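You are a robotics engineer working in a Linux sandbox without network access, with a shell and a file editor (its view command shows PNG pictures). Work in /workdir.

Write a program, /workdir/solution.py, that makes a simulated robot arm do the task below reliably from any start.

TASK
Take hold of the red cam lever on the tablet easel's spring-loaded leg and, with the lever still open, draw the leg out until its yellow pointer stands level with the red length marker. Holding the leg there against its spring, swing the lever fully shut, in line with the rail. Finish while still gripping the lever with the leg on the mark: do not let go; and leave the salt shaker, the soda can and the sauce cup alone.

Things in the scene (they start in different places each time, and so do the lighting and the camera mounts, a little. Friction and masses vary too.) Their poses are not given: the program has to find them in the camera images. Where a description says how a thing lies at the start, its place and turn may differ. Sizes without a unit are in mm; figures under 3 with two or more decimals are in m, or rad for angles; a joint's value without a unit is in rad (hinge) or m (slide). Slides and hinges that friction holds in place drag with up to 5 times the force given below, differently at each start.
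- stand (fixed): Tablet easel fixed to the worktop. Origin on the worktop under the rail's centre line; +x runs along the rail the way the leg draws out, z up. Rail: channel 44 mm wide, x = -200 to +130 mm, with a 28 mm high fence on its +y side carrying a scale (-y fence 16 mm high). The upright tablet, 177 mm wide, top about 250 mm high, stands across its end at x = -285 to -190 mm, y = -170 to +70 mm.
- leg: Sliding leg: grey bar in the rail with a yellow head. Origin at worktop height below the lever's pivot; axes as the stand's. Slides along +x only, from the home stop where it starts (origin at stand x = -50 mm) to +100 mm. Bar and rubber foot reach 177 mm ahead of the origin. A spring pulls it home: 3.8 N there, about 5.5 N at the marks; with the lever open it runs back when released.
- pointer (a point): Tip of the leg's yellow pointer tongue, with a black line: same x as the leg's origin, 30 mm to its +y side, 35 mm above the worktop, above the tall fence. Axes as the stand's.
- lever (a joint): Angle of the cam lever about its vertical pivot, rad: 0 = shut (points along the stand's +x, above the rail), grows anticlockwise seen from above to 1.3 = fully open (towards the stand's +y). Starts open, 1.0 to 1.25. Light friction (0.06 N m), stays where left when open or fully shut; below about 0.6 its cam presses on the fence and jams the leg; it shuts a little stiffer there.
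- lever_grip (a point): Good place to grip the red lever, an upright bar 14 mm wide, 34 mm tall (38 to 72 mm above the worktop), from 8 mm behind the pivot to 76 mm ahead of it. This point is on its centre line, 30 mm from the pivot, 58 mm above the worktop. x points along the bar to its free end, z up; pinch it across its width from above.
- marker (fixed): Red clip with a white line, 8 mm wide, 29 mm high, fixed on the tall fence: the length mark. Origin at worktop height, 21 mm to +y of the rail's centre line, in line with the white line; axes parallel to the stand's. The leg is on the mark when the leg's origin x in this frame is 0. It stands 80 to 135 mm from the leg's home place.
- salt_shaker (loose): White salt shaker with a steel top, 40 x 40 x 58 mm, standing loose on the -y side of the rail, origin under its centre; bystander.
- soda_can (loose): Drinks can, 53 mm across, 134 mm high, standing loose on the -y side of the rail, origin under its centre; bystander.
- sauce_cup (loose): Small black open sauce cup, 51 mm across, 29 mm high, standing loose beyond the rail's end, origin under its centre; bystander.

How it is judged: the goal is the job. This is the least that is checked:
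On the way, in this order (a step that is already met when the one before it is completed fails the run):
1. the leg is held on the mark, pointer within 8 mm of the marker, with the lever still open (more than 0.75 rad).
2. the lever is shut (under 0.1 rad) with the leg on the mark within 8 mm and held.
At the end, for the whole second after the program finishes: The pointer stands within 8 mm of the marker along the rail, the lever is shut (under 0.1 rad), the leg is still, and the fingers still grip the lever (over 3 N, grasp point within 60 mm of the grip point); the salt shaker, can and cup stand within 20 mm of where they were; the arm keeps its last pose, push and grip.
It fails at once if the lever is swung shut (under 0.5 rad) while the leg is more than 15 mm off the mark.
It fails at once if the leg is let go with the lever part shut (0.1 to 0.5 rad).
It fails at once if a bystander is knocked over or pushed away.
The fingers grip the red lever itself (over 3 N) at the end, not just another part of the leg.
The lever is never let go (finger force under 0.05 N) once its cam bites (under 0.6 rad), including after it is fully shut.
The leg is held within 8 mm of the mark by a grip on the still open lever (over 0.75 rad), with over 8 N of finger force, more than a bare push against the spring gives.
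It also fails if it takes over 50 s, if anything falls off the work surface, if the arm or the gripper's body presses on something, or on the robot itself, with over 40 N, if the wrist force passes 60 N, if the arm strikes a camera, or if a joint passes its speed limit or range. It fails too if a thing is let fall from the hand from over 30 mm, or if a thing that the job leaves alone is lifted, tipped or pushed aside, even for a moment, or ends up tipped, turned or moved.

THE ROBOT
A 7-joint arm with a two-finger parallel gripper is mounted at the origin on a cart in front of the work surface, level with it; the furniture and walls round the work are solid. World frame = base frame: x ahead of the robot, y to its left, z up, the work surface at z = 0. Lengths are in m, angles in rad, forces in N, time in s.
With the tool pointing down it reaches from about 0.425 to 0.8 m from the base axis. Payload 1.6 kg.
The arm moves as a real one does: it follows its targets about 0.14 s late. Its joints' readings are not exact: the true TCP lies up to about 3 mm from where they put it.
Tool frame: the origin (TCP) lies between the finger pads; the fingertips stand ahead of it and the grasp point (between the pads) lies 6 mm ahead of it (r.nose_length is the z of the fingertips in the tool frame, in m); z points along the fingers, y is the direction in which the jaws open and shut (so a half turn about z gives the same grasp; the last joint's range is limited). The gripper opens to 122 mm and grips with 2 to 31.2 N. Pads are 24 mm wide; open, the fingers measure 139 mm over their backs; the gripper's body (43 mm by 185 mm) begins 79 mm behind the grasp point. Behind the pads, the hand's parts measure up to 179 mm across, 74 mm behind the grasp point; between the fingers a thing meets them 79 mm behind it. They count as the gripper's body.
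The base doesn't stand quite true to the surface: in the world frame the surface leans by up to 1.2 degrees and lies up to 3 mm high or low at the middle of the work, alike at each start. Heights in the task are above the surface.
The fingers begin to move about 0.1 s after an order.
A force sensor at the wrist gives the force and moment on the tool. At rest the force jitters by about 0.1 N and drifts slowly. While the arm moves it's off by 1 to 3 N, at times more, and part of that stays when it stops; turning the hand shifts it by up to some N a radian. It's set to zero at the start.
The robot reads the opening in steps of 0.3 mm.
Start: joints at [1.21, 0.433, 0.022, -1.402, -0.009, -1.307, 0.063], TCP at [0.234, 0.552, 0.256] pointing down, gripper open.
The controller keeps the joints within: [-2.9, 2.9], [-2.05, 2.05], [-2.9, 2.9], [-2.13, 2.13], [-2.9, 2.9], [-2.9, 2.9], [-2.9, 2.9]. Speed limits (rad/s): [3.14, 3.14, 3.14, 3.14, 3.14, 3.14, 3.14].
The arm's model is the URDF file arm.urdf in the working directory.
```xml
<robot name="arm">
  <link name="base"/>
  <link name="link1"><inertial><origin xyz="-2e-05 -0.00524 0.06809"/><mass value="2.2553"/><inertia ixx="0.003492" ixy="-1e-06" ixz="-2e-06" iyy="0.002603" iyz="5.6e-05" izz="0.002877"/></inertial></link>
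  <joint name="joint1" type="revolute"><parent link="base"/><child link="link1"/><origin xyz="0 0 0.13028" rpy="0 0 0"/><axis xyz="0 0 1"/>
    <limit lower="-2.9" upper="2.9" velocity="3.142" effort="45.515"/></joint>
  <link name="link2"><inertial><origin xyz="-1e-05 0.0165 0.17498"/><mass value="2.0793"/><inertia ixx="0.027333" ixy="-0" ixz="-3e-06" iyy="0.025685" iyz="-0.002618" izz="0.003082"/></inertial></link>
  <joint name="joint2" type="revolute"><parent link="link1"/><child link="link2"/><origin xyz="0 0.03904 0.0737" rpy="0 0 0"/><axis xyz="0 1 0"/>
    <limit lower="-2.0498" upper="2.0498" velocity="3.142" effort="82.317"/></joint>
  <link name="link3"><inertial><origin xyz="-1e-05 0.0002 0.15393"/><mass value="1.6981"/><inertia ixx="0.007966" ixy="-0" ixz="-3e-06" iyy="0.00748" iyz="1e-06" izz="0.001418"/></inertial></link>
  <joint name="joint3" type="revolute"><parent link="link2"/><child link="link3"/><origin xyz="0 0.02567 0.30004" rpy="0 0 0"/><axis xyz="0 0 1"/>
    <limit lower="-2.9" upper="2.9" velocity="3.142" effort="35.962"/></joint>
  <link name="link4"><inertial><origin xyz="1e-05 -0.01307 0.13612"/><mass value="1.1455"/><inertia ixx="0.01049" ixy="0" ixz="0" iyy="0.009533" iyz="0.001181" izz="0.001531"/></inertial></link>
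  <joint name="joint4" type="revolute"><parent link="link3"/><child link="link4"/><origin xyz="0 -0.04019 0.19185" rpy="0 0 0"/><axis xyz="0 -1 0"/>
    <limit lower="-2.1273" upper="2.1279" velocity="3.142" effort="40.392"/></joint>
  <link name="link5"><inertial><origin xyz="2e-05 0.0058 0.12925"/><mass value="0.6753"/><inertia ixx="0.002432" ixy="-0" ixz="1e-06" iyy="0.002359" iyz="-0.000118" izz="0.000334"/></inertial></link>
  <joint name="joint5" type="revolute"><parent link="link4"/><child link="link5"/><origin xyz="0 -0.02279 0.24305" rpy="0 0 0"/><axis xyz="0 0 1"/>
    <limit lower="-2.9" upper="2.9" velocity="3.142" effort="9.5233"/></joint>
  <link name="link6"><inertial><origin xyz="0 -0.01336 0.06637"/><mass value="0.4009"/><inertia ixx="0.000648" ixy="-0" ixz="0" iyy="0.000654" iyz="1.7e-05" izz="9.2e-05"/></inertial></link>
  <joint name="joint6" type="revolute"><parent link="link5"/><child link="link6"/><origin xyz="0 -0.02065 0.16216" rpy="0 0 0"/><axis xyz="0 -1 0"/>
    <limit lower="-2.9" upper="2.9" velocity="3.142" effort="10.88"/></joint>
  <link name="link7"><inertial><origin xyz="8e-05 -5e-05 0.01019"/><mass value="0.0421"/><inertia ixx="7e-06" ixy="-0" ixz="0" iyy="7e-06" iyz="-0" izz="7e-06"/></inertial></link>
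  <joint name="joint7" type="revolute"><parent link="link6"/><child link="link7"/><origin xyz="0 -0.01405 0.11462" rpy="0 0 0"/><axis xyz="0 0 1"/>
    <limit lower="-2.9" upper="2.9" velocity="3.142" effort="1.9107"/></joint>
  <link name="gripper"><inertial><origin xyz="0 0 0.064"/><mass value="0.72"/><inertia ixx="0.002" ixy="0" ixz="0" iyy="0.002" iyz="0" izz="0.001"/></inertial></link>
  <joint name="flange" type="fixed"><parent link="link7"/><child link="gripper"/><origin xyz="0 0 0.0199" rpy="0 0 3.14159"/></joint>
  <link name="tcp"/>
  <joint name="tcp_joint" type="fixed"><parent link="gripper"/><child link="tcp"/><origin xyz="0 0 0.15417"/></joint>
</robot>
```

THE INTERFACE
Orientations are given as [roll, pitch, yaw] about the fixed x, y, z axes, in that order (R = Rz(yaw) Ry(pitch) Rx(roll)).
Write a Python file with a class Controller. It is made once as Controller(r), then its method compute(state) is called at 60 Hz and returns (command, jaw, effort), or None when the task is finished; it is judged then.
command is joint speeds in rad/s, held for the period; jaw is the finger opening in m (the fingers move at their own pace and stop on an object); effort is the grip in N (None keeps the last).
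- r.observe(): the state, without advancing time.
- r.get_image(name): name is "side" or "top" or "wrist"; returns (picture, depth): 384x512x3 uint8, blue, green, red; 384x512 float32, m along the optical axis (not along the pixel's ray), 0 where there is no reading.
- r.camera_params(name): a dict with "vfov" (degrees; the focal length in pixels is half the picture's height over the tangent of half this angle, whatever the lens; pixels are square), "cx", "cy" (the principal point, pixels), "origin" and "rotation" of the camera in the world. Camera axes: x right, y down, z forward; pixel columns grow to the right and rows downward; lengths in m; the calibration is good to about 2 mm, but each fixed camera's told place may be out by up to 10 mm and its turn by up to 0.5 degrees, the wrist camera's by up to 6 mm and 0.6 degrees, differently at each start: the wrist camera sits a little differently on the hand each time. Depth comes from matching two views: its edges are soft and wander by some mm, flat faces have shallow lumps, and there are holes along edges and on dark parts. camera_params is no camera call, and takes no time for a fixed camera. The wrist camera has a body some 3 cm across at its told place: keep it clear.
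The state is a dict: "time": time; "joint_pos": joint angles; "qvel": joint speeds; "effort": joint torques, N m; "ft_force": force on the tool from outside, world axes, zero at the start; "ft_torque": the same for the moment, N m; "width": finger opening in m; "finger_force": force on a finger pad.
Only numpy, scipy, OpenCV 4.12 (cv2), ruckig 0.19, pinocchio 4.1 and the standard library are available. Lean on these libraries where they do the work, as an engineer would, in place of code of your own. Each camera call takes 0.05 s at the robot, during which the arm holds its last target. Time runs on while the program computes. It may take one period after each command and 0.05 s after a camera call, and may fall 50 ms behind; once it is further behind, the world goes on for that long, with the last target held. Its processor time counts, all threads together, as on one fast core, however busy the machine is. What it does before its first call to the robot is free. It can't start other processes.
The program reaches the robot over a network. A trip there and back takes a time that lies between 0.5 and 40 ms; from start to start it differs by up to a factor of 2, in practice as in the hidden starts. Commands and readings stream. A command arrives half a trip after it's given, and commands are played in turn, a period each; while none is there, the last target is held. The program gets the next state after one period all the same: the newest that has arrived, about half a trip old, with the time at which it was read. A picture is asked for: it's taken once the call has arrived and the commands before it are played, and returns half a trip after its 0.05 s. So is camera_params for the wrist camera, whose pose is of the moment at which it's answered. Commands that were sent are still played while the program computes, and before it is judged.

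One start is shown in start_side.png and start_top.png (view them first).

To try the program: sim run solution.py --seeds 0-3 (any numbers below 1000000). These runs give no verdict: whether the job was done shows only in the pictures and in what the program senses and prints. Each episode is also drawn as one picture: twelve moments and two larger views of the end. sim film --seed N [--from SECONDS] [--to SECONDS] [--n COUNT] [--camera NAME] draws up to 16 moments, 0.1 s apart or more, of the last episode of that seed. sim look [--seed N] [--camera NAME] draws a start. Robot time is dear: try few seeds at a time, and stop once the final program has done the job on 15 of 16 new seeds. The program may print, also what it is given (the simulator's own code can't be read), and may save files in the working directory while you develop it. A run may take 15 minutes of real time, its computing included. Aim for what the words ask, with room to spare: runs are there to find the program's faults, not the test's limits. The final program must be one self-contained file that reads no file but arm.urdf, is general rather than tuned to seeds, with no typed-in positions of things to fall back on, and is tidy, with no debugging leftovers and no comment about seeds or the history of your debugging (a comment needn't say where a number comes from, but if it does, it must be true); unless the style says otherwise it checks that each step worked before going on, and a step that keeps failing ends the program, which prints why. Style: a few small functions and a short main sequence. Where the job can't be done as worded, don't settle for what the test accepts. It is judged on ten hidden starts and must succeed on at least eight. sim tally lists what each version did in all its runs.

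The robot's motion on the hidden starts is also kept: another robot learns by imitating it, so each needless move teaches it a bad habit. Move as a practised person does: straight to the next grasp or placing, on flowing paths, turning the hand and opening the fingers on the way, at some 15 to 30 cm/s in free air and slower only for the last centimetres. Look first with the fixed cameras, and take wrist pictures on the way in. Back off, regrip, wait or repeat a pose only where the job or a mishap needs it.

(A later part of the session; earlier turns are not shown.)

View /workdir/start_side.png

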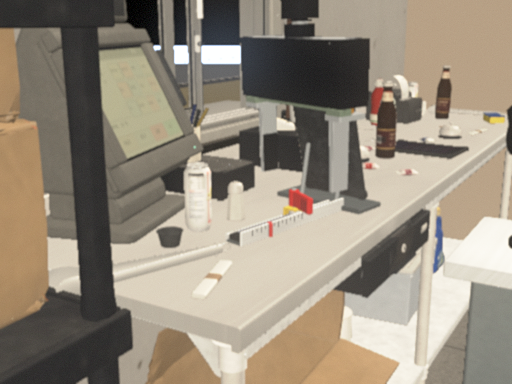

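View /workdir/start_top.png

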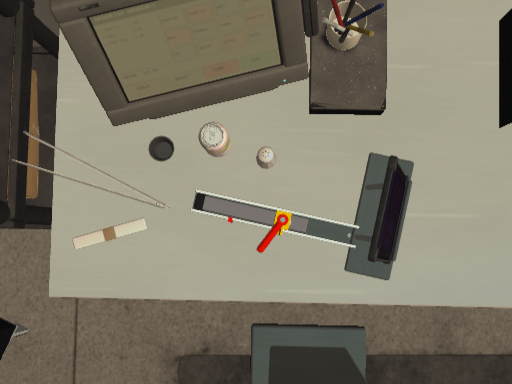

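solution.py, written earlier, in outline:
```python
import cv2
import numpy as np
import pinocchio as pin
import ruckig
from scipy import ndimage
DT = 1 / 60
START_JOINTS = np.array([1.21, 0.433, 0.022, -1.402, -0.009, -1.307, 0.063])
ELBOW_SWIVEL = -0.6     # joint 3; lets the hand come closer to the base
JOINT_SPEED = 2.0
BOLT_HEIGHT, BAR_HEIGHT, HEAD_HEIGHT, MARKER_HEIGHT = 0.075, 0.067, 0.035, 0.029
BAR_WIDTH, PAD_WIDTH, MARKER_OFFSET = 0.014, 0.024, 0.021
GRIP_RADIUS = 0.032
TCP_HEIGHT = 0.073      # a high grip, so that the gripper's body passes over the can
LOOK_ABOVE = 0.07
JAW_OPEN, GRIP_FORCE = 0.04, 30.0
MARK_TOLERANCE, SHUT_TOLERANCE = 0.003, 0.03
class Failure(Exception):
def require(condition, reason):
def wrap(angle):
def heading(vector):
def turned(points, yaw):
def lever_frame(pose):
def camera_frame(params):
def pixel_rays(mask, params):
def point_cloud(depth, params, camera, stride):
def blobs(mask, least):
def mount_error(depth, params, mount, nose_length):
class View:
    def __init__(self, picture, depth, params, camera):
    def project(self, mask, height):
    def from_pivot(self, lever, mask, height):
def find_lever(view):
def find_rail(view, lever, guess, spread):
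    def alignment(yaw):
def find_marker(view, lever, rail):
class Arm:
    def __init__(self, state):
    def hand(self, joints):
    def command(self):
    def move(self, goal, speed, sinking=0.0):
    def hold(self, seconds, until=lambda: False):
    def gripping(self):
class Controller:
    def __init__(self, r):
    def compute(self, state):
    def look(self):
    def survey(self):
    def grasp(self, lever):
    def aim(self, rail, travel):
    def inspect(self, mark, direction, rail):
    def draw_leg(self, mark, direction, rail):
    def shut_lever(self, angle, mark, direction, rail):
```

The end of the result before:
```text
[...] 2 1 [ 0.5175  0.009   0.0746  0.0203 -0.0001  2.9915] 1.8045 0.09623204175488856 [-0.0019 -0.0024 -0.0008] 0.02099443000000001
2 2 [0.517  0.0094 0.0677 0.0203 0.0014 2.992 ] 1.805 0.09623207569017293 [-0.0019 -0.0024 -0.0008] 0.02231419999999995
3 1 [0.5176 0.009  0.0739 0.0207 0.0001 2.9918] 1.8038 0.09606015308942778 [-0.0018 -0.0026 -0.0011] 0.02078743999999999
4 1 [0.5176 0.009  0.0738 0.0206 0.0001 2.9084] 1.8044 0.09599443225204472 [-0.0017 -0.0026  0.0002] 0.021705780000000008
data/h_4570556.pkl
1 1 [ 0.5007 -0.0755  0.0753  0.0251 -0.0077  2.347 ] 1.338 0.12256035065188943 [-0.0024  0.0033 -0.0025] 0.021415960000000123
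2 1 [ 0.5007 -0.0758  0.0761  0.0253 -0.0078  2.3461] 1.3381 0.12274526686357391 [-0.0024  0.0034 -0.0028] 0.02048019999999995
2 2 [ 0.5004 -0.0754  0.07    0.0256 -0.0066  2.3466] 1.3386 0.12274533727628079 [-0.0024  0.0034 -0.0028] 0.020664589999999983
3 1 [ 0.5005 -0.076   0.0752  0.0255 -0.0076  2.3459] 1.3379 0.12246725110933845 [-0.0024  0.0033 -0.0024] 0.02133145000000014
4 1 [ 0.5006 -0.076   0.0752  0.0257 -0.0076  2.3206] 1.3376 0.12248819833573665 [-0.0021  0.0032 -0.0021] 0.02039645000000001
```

```bash
cd /workdir; cat > tail.py <<'E'

import pickle
_C=Controller
class Controller(_C):
    def __init__(s,r):
        s.log=[];s.pics=[];super().__init__(r)
    def look(s):
        v,h=super().look(); s.pics.append((v.picture,v.params,v.camera.homogeneous,v.worktop.homogeneous,h.homogeneous,s.arm.state['time'])); return v,h
    def inspect(s,*a):
        x=yield from super().inspect(*a); print('inspect',np.round(x,4)); return x
    def compute(s,st):
        c=super().compute(st); a=s.arm; s.log.append((st,a.target.copy(),a.pose.copy(),a.give.copy()))
        if c is None:
            o=s.r.camera_params('top')['origin'][0]; side=s.r.get_image('side')[0]
            pickle.dump((s.log,s.pics,side),open("data/r_%d.pkl"%(o*1e7),"wb")); print(int(o*1e7))
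        return c
E
cat solution.py tail.py > dev.py; sim run dev.py --seeds 0-1
cat > v.py <<'E'
from solution import *
import pickle,glob,sys,os
np.set_printoptions(precision=1,suppress=True,linewidth=200)
D=[pickle.load(open(f,'rb')) for f in sorted(glob.glob('data/r_*'),key=os.path.getmtime)[-2:]]
cv2.imwrite('a.png',np.vstack([np.hstack(([p[0] for p in d[1]]+[d[2]]*4)[:3]+[d[1][-1][0]]) for d in D]))
for d in D:
  L=d[0];A=Arm(L[0][0]);print()
  for i in range(0,len(L),10):
    st,q,x,g=L[i];T=A.hand(st['joint_pos']);U=A.hand(L[max(i-9,0)][1]);print('%.2f'%st['time'],x[:3]*1e3,'%.3f'%x[5],(T.translation-U.translation)*1e3,'%.3f'%pin.log3(T.rotation@U.rotation.T)[2],'F',st['ft_force'],'%.2f w %.1f f %.1f'%(st['ft_torque'][2],st['width']*1e3,st['finger_force']),g*1e3)
E
python3 v.py
```

View /workdir/a.png

```text
seed 0: ran (10.94 s)
  peaks (forces smoothed over 0.04 s; joint_speed as a share of its limit): {'wrist_N': 11.79, 'joint_speed': 0.26}
  printed:
    inspect [0.0105 1.0066]
    inspect [7.0000e-04 1.0068e+00]
    inspect [0.0089 0.0244]
    Stopped: the leg slipped 8.9 mm off the mark
    4570556
seed 1: ran (10.58 s)
  peaks (forces smoothed over 0.04 s; joint_speed as a share of its limit): {'wrist_N': 12.94, 'joint_speed': 0.26}
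  printed:
    inspect [0.0097 1.1769]
    inspect [2.0000e-04 1.1771e+00]
    inspect [0.0086 0.0224]
    Stopped: the leg slipped 8.6 mm off the mark
    4519007
seed 0 drawn, picture: /workdir/pics/film_11_0.png
seed 1 drawn, picture: /workdir/pics/film_11_1.png
2 run

0.01 [246.6 581.8 257.4] -1.972 [-4.6 -0.  -9.6] 0.002 F [ 0.  -0.3 -0.1] -0.00 w 121.9 f 0.0 [0. 0. 0.]
0.23 [248.6 579.7 255.4] -1.980 [-4.4  0.5 -7.7] 0.002 F [0.4 0.1 2.6] 0.01 w 116.4 f 0.0 [0. 0. 0.]
0.39 [259.7 567.8 248.9] -2.028 [-3.   2.1 -4.9] 0.002 F [-0.8  0.5  3.2] 0.02 w 86.3 f 0.0 [0. 0. 0.]
0.56 [277.1 542.1 242.1] -2.113 [-1.4  1.4 -4.1] 0.002 F [1.  1.6 3.1] -0.01 w 53.8 f 0.0 [0. 0. 0.]
0.72 [295.  504.  235.2] -2.205 [-2.   1.8 -5.1] 0.007 F [-0.6  0.2 -0.8] 0.00 w 40.4 f 0.0 [0. 0. 0.]
0.89 [312.9 460.9 228.4] -2.298 [-1.7  2.8 -4.4] 0.006 F [-0.7 -0.5  1.7] 0.00 w 40.1 f 0.0 [0. 0. 0.]
1.06 [330.7 417.6 221.5] -2.390 [-1.4  3.3 -3.6] 0.006 F [-2.4 -1.   2.6] 0.01 w 40.1 f 0.0 [0. 0. 0.]
1.23 [348.6 374.2 214.7] -2.483 [-1.5  3.6 -2.9] 0.007 F [-2.  -0.2  1.8] 0.01 w 40.1 f 0.0 [0. 0. 0.]
1.39 [366.5 330.9 207.8] -2.575 [-2.6  4.9 -2.5] 0.010 F [-0.1  0.6  1.1] 0.01 w 40.1 f 0.0 [0. 0. 0.]
1.56 [384.3 287.6 201. ] -2.668 [-2.1  4.5 -1.9] 0.010 F [-2.3 -0.   1.7] 0.01 w 40.1 f 0.0 [0. 0. 0.]
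1.73 [402.2 244.2 194.2] -2.761 [-0.8  3.  -0.7] 0.007 F [-3.4 -0.7  1.5] -0.01 w 40.1 f 0.0 [0. 0. 0.]
1.89 [420.1 200.9 187.3] -2.853 [-0.6  3.1 -0.5] 0.007 F [-2.8 -0.4  3. ] -0.00 w 40.1 f 0.0 [0. 0. 0.]
2.06 [437.9 157.6 180.5] -2.946 [-0.5  3.2  1.7] 0.007 F [-3.9  0.1  2. ] -0.02 w 40.1 f 0.0 [0. 0. 0.]
2.23 [455.8 114.2 173.6] -3.038 [-0.3  3.3  2.5] 0.007 F [-0.2  0.9  1.1] -0.00 w 40.1 f 0.0 [0. 0. 0.]
2.39 [473.7  72.7 166.8] -3.131 [-2.   2.8  1.3] 0.006 F [-2.3  0.5  3. ] -0.02 w 40.1 f 0.0 [0. 0. 0.]
2.56 [491.5  40.8 159.9] -3.222 [-5.6  2.1  0.6] 0.002 F [-3.4  1.   0.1] -0.01 w 40.1 f 0.0 [0. 0. 0.]
2.73 [506.6  22.7 153.1] -3.290 [-5.2 -1.6  1.2] -0.003 F [-3.1 -1.6  2.6] -0.03 w 40.1 f 0.0 [0. 0. 0.]
2.89 [512.1  17.1 145.9] -3.312 [-4.1 -4.1  1.4] -0.006 F [-4.3  0.7  2. ] -0.02 w 40.1 f 0.0 [0. 0. 0.]
3.12 [512.5  16.7 136.5] -3.313 [-0.5 -1.2 -1.9] -0.003 F [-3.6 -0.1  1.8] -0.02 w 40.1 f 0.0 [0. 0. 0.]
3.29 [513.6  14.9 123.3] -3.309 [2.9 2.5 1.6] 0.007 F [-2.6  0.7  1.2] -0.03 w 40.1 f 0.0 [0. 0. 0.]
3.46 [514.8  12.9 108.3] -3.305 [-0.3  3.5  1. ] 0.008 F [-4.5 -0.1  2.5] -0.03 w 40.1 f 0.0 [0. 0. 0.]
3.62 [515.9  10.9  93.3] -3.301 [0.2 1.5 0.6] 0.004 F [-3.4 -0.1  0.5] -0.02 w 40.1 f 0.0 [0. 0. 0.]
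3.79 [517.1   8.8  79.6] -3.297 [0.1 0.3 0.5] 0.001 F [-2.9  0.4  1.7] -0.01 w 40.1 f 0.0 [0. 0. 0.]
3.96 [518.2   6.9  73.7] -3.292 [-0.  -0.   0.8] 0.001 F [-4.3  0.3  0.3] -0.02 w 40.1 f 0.0 [0. 0. 0.]
4.12 [518.5   6.5  73.4] -3.291 [-0.  -0.1  0.7] -0.000 F [-3.7  0.   1.4] -0.03 w 40.1 f 0.0 [0. 0. 0.]
4.29 [518.5   6.5  73.4] -3.291 [ 0.2 -0.   0.3] 0.001 F [-3.6  0.3  1.6] -0.03 w 26.4 f 0.0 [0. 0. 0.]
4.53 [518.8   7.3  73.1] -3.291 [ 0.1 -0.5  0.2] -0.001 F [-3.7 -0.7  1.9] -0.04 w 14.0 f 30.0 [0. 0. 0.]
4.69 [517.4  13.3  73.2] -3.291 [ 0.2 -1.1  0.2] -0.002 F [-3.8 -0.4  2.3] -0.04 w 14.0 f 30.0 [0. 0. 0.]
4.86 [513.5  29.6  73.7] -3.291 [ 1.8 -7.8 -0.1] -0.001 F [-2.7 -3.7  3.8] -0.03 w 14.0 f 30.0 [-0. -0.  0.]
5.03 [508.8  49.6  74.2] -3.291 [ 2.4 -9.8 -0.5] -0.003 F [-3.7 -5.9  9.5] -0.03 w 14.0 f 30.1 [-0.1 -0.   0.4]
5.19 [504.   69.6  74.7] -3.291 [  2.8 -10.4  -1.2] -0.008 F [-2.8 -5.8  8.6] -0.06 w 14.0 f 30.1 [-0.1 -0.1  0.9]
5.36 [499.6  88.1  75.2] -3.291 [  2.9 -10.1  -1.9] -0.008 F [-2.5 -6.7  5.9] -0.05 w 14.0 f 30.1 [-0.2 -0.1  1.1]
5.53 [497.2  98.1  75.5] -3.291 [  3.  -10.   -2.4] -0.007 F [-1.8 -5.5  5.9] -0.08 w 14.0 f 30.1 [-0.2 -0.1  1.2]
5.69 [496.9  99.4  75.5] -3.291 [ 2.9 -9.2 -2.6] -0.007 F [-2.5 -5.3  4.6] -0.07 w 14.0 f 30.1 [-0.2 -0.1  1.3]
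5.86 [496.9  99.4  75.5] -3.291 [ 2.7 -8.6 -2.7] -0.007 F [-2.  -5.4  4.3] -0.07 w 14.0 f 30.1 [-0.2 -0.1  1.4]
6.09 [496.9  99.6  75.5] -3.291 [ 2.7 -8.5 -2.7] -0.008 F [-2.1 -5.3  4.2] -0.07 w 14.0 f 30.1 [-0.2 -0.1  1.4]
6.26 [495.9 103.6  75.6] -3.291 [ 2.7 -8.5 -2.7] -0.008 F [-2.  -5.3  4.3] -0.06 w 14.0 f 30.1 [-0.2 -0.1  1.4]
6.42 [494.8 108.3  75.7] -3.291 [ 2.9 -9.  -2.8] -0.008 F [-1.4 -5.   3.9] -0.05 w 14.0 f 30.1 [-0.2 -0.1  1.4]
6.59 [494.7 108.8  75.7] -3.291 [ 2.9 -9.1 -2.8] -0.007 F [-2.2 -5.3  4.1] -0.07 w 14.0 f 30.1 [-0.2 -0.1  1.4]
6.76 [494.7 108.8  75.7] -3.291 [ 2.8 -8.7 -2.8] -0.008 F [-2.  -5.3  4.1] -0.07 w 14.0 f 30.1 [-0.2 -0.1  1.4]
6.99 [494.7 108.8  75.7] -3.295 [ 2.8 -8.7 -2.8] -0.008 F [-2.  -5.3  3.9] -0.06 w 14.0 f 30.1 [-0.2 -0.1  1.4]
7.16 [494.7 108.8  75.7] -3.327 [ 2.8 -8.5 -2.8] -0.009 F [-1.9 -4.8  2. ] -0.03 w 14.0 f 30.1 [-0.2 -0.1  1.4]
7.33 [494.7 108.8  75.7] -3.413 [ 2.3 -7.2 -2.7] 0.002 F [ 0.2 -5.4 -5.8] -0.01 w 14.0 f 30.0 [-0.1 -0.1  1.2]
7.49 [494.7 108.8  75.7] -3.547 [ 1.9 -6.8 -2.6] 0.006 F [ 2.4 -4.4 -4.2] 0.06 w 14.0 f 30.0 [0.2 0.  0.8]
7.66 [494.7 108.8  75.7] -3.696 [ 1.6 -7.  -2.3] 0.012 F [ 0.4 -4.7 -2.9] 0.06 w 14.0 f 30.0 [0.4 0.1 0.5]
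7.83 [494.7 108.8  75.7] -3.846 [ 1.3 -7.2 -2.1] 0.015 F [-0.5 -2.1 -0.8] 0.08 w 14.0 f 30.0 [0.5 0.1 0.4]
7.99 [494.7 108.8  75.7] -3.996 [ 1.2 -7.4 -2.1] 0.017 F [-0.5 -2.6 -0.6] 0.11 w 14.0 f 30.0 [0.6 0.1 0.3]
8.16 [494.7 108.8  75.7] -4.146 [ 1.6 -9.4 -2.2] 0.021 F [ 1.5 -4.5 -3.1] 0.18 w 14.0 f 30.0 [0.7 0.2 0.2]
8.32 [494.7 108.8  75.7] -4.292 [  2.1 -11.9  -2.1] 0.023 F [ 0.6 -4.7 -3.8] 0.25 w 14.0 f 30.0 [ 0.8  0.2 -0.1]
8.49 [494.7 108.8  75.7] -4.405 [  2.4 -14.3  -2. ] 0.027 F [ 2.4 -5.8 -4.6] 0.32 w 14.0 f 30.0 [ 1.   0.3 -0.4]
8.66 [494.7 108.8  75.7] -4.464 [  2.5 -16.1  -1.8] 0.027 F [ 1.5 -6.6 -3.9] 0.36 w 14.0 f 30.1 [ 1.3  0.3 -0.7]
8.82 [494.7 108.8  75.7] -4.478 [  2.6 -17.1  -1.5] 0.024 F [ 2.  -7.4 -2.7] 0.32 w 14.0 f 30.1 [ 1.5  0.4 -1. ]
8.99 [494.7 108.8  75.7] -4.478 [  2.6 -17.4  -1.3] 0.018 F [ 1.6 -6.9 -2.3] 0.32 w 14.0 f 30.1 [ 1.6  0.4 -1.2]
9.16 [494.7 108.8  75.7] -4.478 [  2.6 -17.4  -1.1] 0.016 F [ 1.5 -7.1 -1.8] 0.32 w 14.0 f 30.1 [ 1.8  0.4 -1.3]

0.00 [246.6 581.8 257.4] -1.972 [-4.6 -0.1 -9.8] 0.002 F [0. 0. 0.] -0.00 w 121.9 f 0.0 [0. 0. 0.]
0.23 [248.6 579.7 255.4] -1.980 [-4.4  0.5 -7.7] 0.002 F [0.  0.3 2.6] 0.01 w 115.2 f 0.0 [0. 0. 0.]
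0.39 [259.2 567.8 249.6] -2.028 [-2.6  1.7 -4.9] 0.001 F [-1.3  0.6  3.4] -0.00 w 84.5 f 0.0 [0. 0. 0.]
0.56 [274.2 542.1 243.5] -2.127 [-0.8  0.4 -4.8] -0.003 F [-0.3  1.7  0.8] 0.00 w 52.0 f 0.0 [0. 0. 0.]
0.72 [289.4 504.  237.4] -2.248 [-1.2  0.2 -5.3] -0.000 F [-0.5 -1.2  1.5] -0.01 w 40.4 f 0.0 [0. 0. 0.]
0.89 [304.5 460.9 231.3] -2.372 [-1.   0.8 -4.6] 0.003 F [ 0.7 -1.2  0.2] -0.01 w 40.1 f 0.0 [0. 0. 0.]
1.06 [319.7 417.6 225.3] -2.495 [-0.6  1.2 -3.7] 0.003 F [1.6 0.6 1.7] -0.00 w 40.1 f 0.0 [0. 0. 0.]
1.23 [334.9 374.2 219.2] -2.618 [-0.4  1.3 -3.1] 0.003 F [ 2.8 -0.6  1.6] -0.02 w 40.1 f 0.0 [0. 0. 0.]
1.39 [350.1 330.9 213.1] -2.741 [-1.2  2.2 -2.6] 0.006 F [ 2.7 -0.1  1.3] -0.02 w 40.1 f 0.0 [0. 0. 0.]
1.56 [365.3 287.6 207.1] -2.864 [-1.4  2.7 -2.2] 0.007 F [ 2.  -0.8  2.1] -0.02 w 40.1 f 0.0 [0. 0. 0.]
1.73 [380.5 244.2 201. ] -2.988 [-0.1  1.1 -1. ] 0.003 F [ 4.2 -1.1  1.2] -0.04 w 40.1 f 0.0 [0. 0. 0.]
1.89 [395.6 200.9 194.9] -3.111 [ 0.5  0.4 -0.5] 0.001 F [ 5.2 -2.6  2.1] -0.04 w 40.1 f 0.0 [0. 0. 0.]
2.06 [410.8 157.6 188.8] -3.234 [ 0.5  0.4 -0.1] 0.001 F [ 4.1 -3.1  1.8] -0.05 w 40.1 f 0.0 [0. 0. 0.]
2.23 [426.  114.2 182.8] -3.357 [0.8 0.3 1.9] 0.000 F [ 3.1 -4.4  2.4] -0.03 w 40.1 f 0.0 [0. 0. 0.]
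2.39 [441.2  70.9 176.7] -3.481 [0.7 0.6 2.2] 0.001 F [ 3.5 -5.3  1.1] -0.06 w 40.1 f 0.0 [0. 0. 0.]
2.56 [456.4  27.6 170.6] -3.604 [-3.1 -0.4  0.1] -0.001 F [ 3.6 -5.1  2.3] -0.05 w 40.1 f 0.0 [0. 0. 0.]
2.73 [471.5 -14.6 164.6] -3.727 [-4.4 -1.9  0.7] -0.006 F [ 4.9 -4.6 -0.3] -0.07 w 40.1 f 0.0 [0. 0. 0.]
2.89 [486.7 -48.5 158.5] -3.844 [-4.1 -1.5  1.1] -0.007 F [ 3.6 -8.   2.5] -0.06 w 40.1 f 0.0 [0. 0. 0.]
3.06 [500.9 -68.8 152.4] -3.924 [-3.6 -2.8  1.2] -0.007 F [ 3.7 -6.8  3.1] -0.07 w 40.1 f 0.0 [0. 0. 0.]
3.23 [507.9 -75.9 146. ] -3.953 [-4.2 -5.3  1.5] -0.010 F [ 3.  -8.6  2.1] -0.08 w 40.1 f 0.0 [0. 0. 0.]
3.45 [508.4 -76.5 137.5] -3.955 [-1.5 -1.8 -2.5] -0.005 F [ 2.7 -7.2  1.8] -0.08 w 40.1 f 0.0 [0. 0. 0.]
3.62 [507.8 -76.2 125.1] -3.952 [2.6 1.3 1. ] 0.004 F [ 3.  -7.4  1.3] -0.09 w 40.1 f 0.0 [0. 0. 0.]
3.78 [507.1 -75.9 110.1] -3.949 [1.  4.7 0.3] 0.010 F [ 3.3 -7.4  2.3] -0.08 w 40.1 f 0.0 [0. 0. 0.]
3.95 [506.4 -75.7  95.1] -3.946 [ 0.4  1.8 -0.1] 0.005 F [ 3.3 -6.6  1.4] -0.07 w 40.1 f 0.0 [0. 0. 0.]
4.12 [505.7 -75.4  80.9] -3.942 [ 0.2  0.5 -0.3] 0.002 F [ 3.7 -7.9  1.9] -0.07 w 40.1 f 0.0 [0. 0. 0.]
4.28 [505.  -75.1  73.5] -3.939 [-0.1 -0.   0.3] 0.001 F [ 3.3 -7.1  1.5] -0.07 w 40.1 f 0.0 [0. 0. 0.]
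4.45 [504.6 -75.   72.9] -3.938 [-0.  -0.2  0.6] 0.000 F [ 3.4 -6.8  1.3] -0.07 w 40.1 f 0.0 [0. 0. 0.]
4.62 [504.6 -75.   72.9] -3.938 [ 0.2 -0.1  0.3] 0.001 F [ 3.2 -7.3  1.7] -0.08 w 30.7 f 0.0 [0. 0. 0.]
4.84 [504.9 -74.6  72.6] -3.938 [-0.4 -0.7  0.2] -0.002 F [ 2.6 -7.5  2.5] -0.09 w 14.0 f 30.0 [0. 0. 0.]
5.01 [506.1 -69.6  72.7] -3.938 [-0.5 -1.   0.2] -0.002 F [ 2.4 -7.6  2.7] -0.11 w 14.0 f 30.0 [0. 0. 0.]
5.17 [509.8 -54.1  73.2] -3.938 [-1.9 -6.9 -0. ] -0.002 F [ 2.5 -9.7  2.8] -0.07 w 14.0 f 30.0 [0. 0. 0.]
5.34 [514.4 -34.2  73.8] -3.938 [-2.  -7.7 -0.4] -0.002 F [  1.6 -12.3   5.6] -0.10 w 14.0 f 30.0 [-0.  -0.   0.1]
5.51 [519.1 -14.2  74.4] -3.938 [-1.8 -7.6 -0.8] -0.002 F [  1.4 -13.6   4.9] -0.09 w 14.0 f 30.0 [-0.   0.   0.1]
5.67 [523.8   5.8  75. ] -3.938 [-1.7 -7.8 -1.1] -0.002 F [  2.8 -13.    4.2] -0.08 w 14.0 f 30.0 [-0.   0.   0.1]
5.84 [528.5  25.7  75.6] -3.938 [-1.6 -8.3 -1.4] -0.003 F [  3.1 -14.1   1.9] -0.07 w 14.0 f 30.0 [-0.   0.   0.1]
6.01 [532.1  41.3  76.1] -3.938 [-1.7 -9.3 -1.7] -0.003 F [  3.  -12.8   2. ] -0.07 w 14.0 f 30.0 [-0.   0.   0.1]
6.17 [533.3  46.3  76.2] -3.938 [ -1.8 -10.2  -2. ] -0.003 F [  2.7 -13.4   1.5] -0.08 w 14.0 f 30.0 [-0.   0.   0.1]
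6.34 [533.3  46.5  76.2] -3.938 [ -1.7 -10.1  -2. ] -0.003 F [  3.2 -13.3   0.4] -0.09 w 14.0 f 30.0 [-0.   0.   0.1]
6.51 [533.3  46.5  76.2] -3.938 [-1.6 -9.8 -2. ] -0.003 F [  3.1 -13.4   0.5] -0.08 w 14.0 f 30.0 [-0.   0.   0.1]
6.72 [533.6  47.7  76.2] -3.938 [-1.6 -9.8 -2. ] -0.003 F [  3.4 -13.4   0.5] -0.07 w 14.0 f 30.0 [-0.   0.   0.1]
6.89 [534.9  53.2  76.4] -3.938 [-1.6 -9.8 -2. ] -0.003 F [  3.2 -13.8   1. ] -0.08 w 14.0 f 30.0 [-0.   0.   0.1]
7.06 [535.7  56.6  76.5] -3.938 [ -1.7 -10.5  -2.1] -0.003 F [  3.  -13.6   0.4] -0.08 w 14.0 f 30.0 [-0.   0.   0.1]
7.22 [535.8  56.7  76.5] -3.938 [ -1.8 -10.7  -2.2] -0.003 F [  3.3 -13.3  -0. ] -0.07 w 14.0 f 30.0 [-0.   0.   0.1]
7.39 [535.8  56.7  76.5] -3.938 [ -1.7 -10.5  -2.2] -0.003 F [  3.3 -13.5  -0. ] -0.07 w 14.0 f 30.0 [-0.   0.   0.1]
7.62 [535.8  56.7  76.5] -3.946 [ -1.7 -10.5  -2.2] -0.003 F [  3.2 -13.4   0.1] -0.07 w 14.0 f 30.0 [-0.   0.   0.1]
7.78 [535.8  56.7  76.5] -3.994 [-1.5 -9.3 -2.2] 0.004 F [  3.1 -13.    1.4] 0.08 w 14.0 f 30.0 [-0.   0.   0.1]
7.95 [535.8  56.7  76.5] -4.096 [-1.4 -8.6 -2.2] 0.003 F [  2.4 -13.5   1.7] 0.09 w 14.0 f 30.0 [-0.   0.   0.1]
8.12 [535.8  56.7  76.5] -4.238 [-1.4 -8.7 -2.3] 0.004 F [  1.7 -13.8   1.9] 0.07 w 14.0 f 30.0 [-0.   0.   0.1]
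8.28 [535.8  56.7  76.5] -4.388 [-1.5 -8.7 -2.4] 0.009 F [  2.1 -14.3   1.2] 0.11 w 14.0 f 30.0 [-0.   0.   0.1]
8.45 [535.8  56.7  76.5] -4.538 [-1.7 -9.2 -2.5] 0.014 F [ -0.1 -15.6   1.9] 0.18 w 14.0 f 30.0 [-0.   0.   0.1]
8.62 [535.8  56.7  76.5] -4.687 [ -2.2 -11.6  -2.7] 0.016 F [  0.4 -18.5   0.2] 0.24 w 14.0 f 30.0 [-0.   0.   0.1]
8.78 [535.8  56.7  76.5] -4.823 [ -2.8 -14.1  -2.8] 0.018 F [  1.  -18.6   0.3] 0.32 w 14.0 f 30.1 [-0.   0.   0.1]
8.95 [535.8  56.7  76.5] -4.914 [ -3.5 -16.2  -3. ] 0.022 F [ -2.8 -20.8  -0.4] 0.34 w 14.0 f 30.1 [-0.   0.   0.1]
9.12 [535.8  56.7  76.5] -4.950 [ -3.8 -17.6  -3. ] 0.023 F [ -2.2 -21.2   0.2] 0.38 w 14.0 f 30.1 [-0.   0.   0.1]
9.28 [535.8  56.7  76.5] -4.955 [ -3.9 -18.1  -3.1] 0.021 F [ -2.  -20.9  -0. ] 0.37 w 14.0 f 30.1 [-0.   0.   0.1]
9.45 [535.8  56.7  76.5] -4.955 [ -3.9 -18.2  -3.1] 0.018 F [ -2.1 -20.8  -0.3] 0.37 w 14.0 f 30.1 [-0.   0.   0.1]
```

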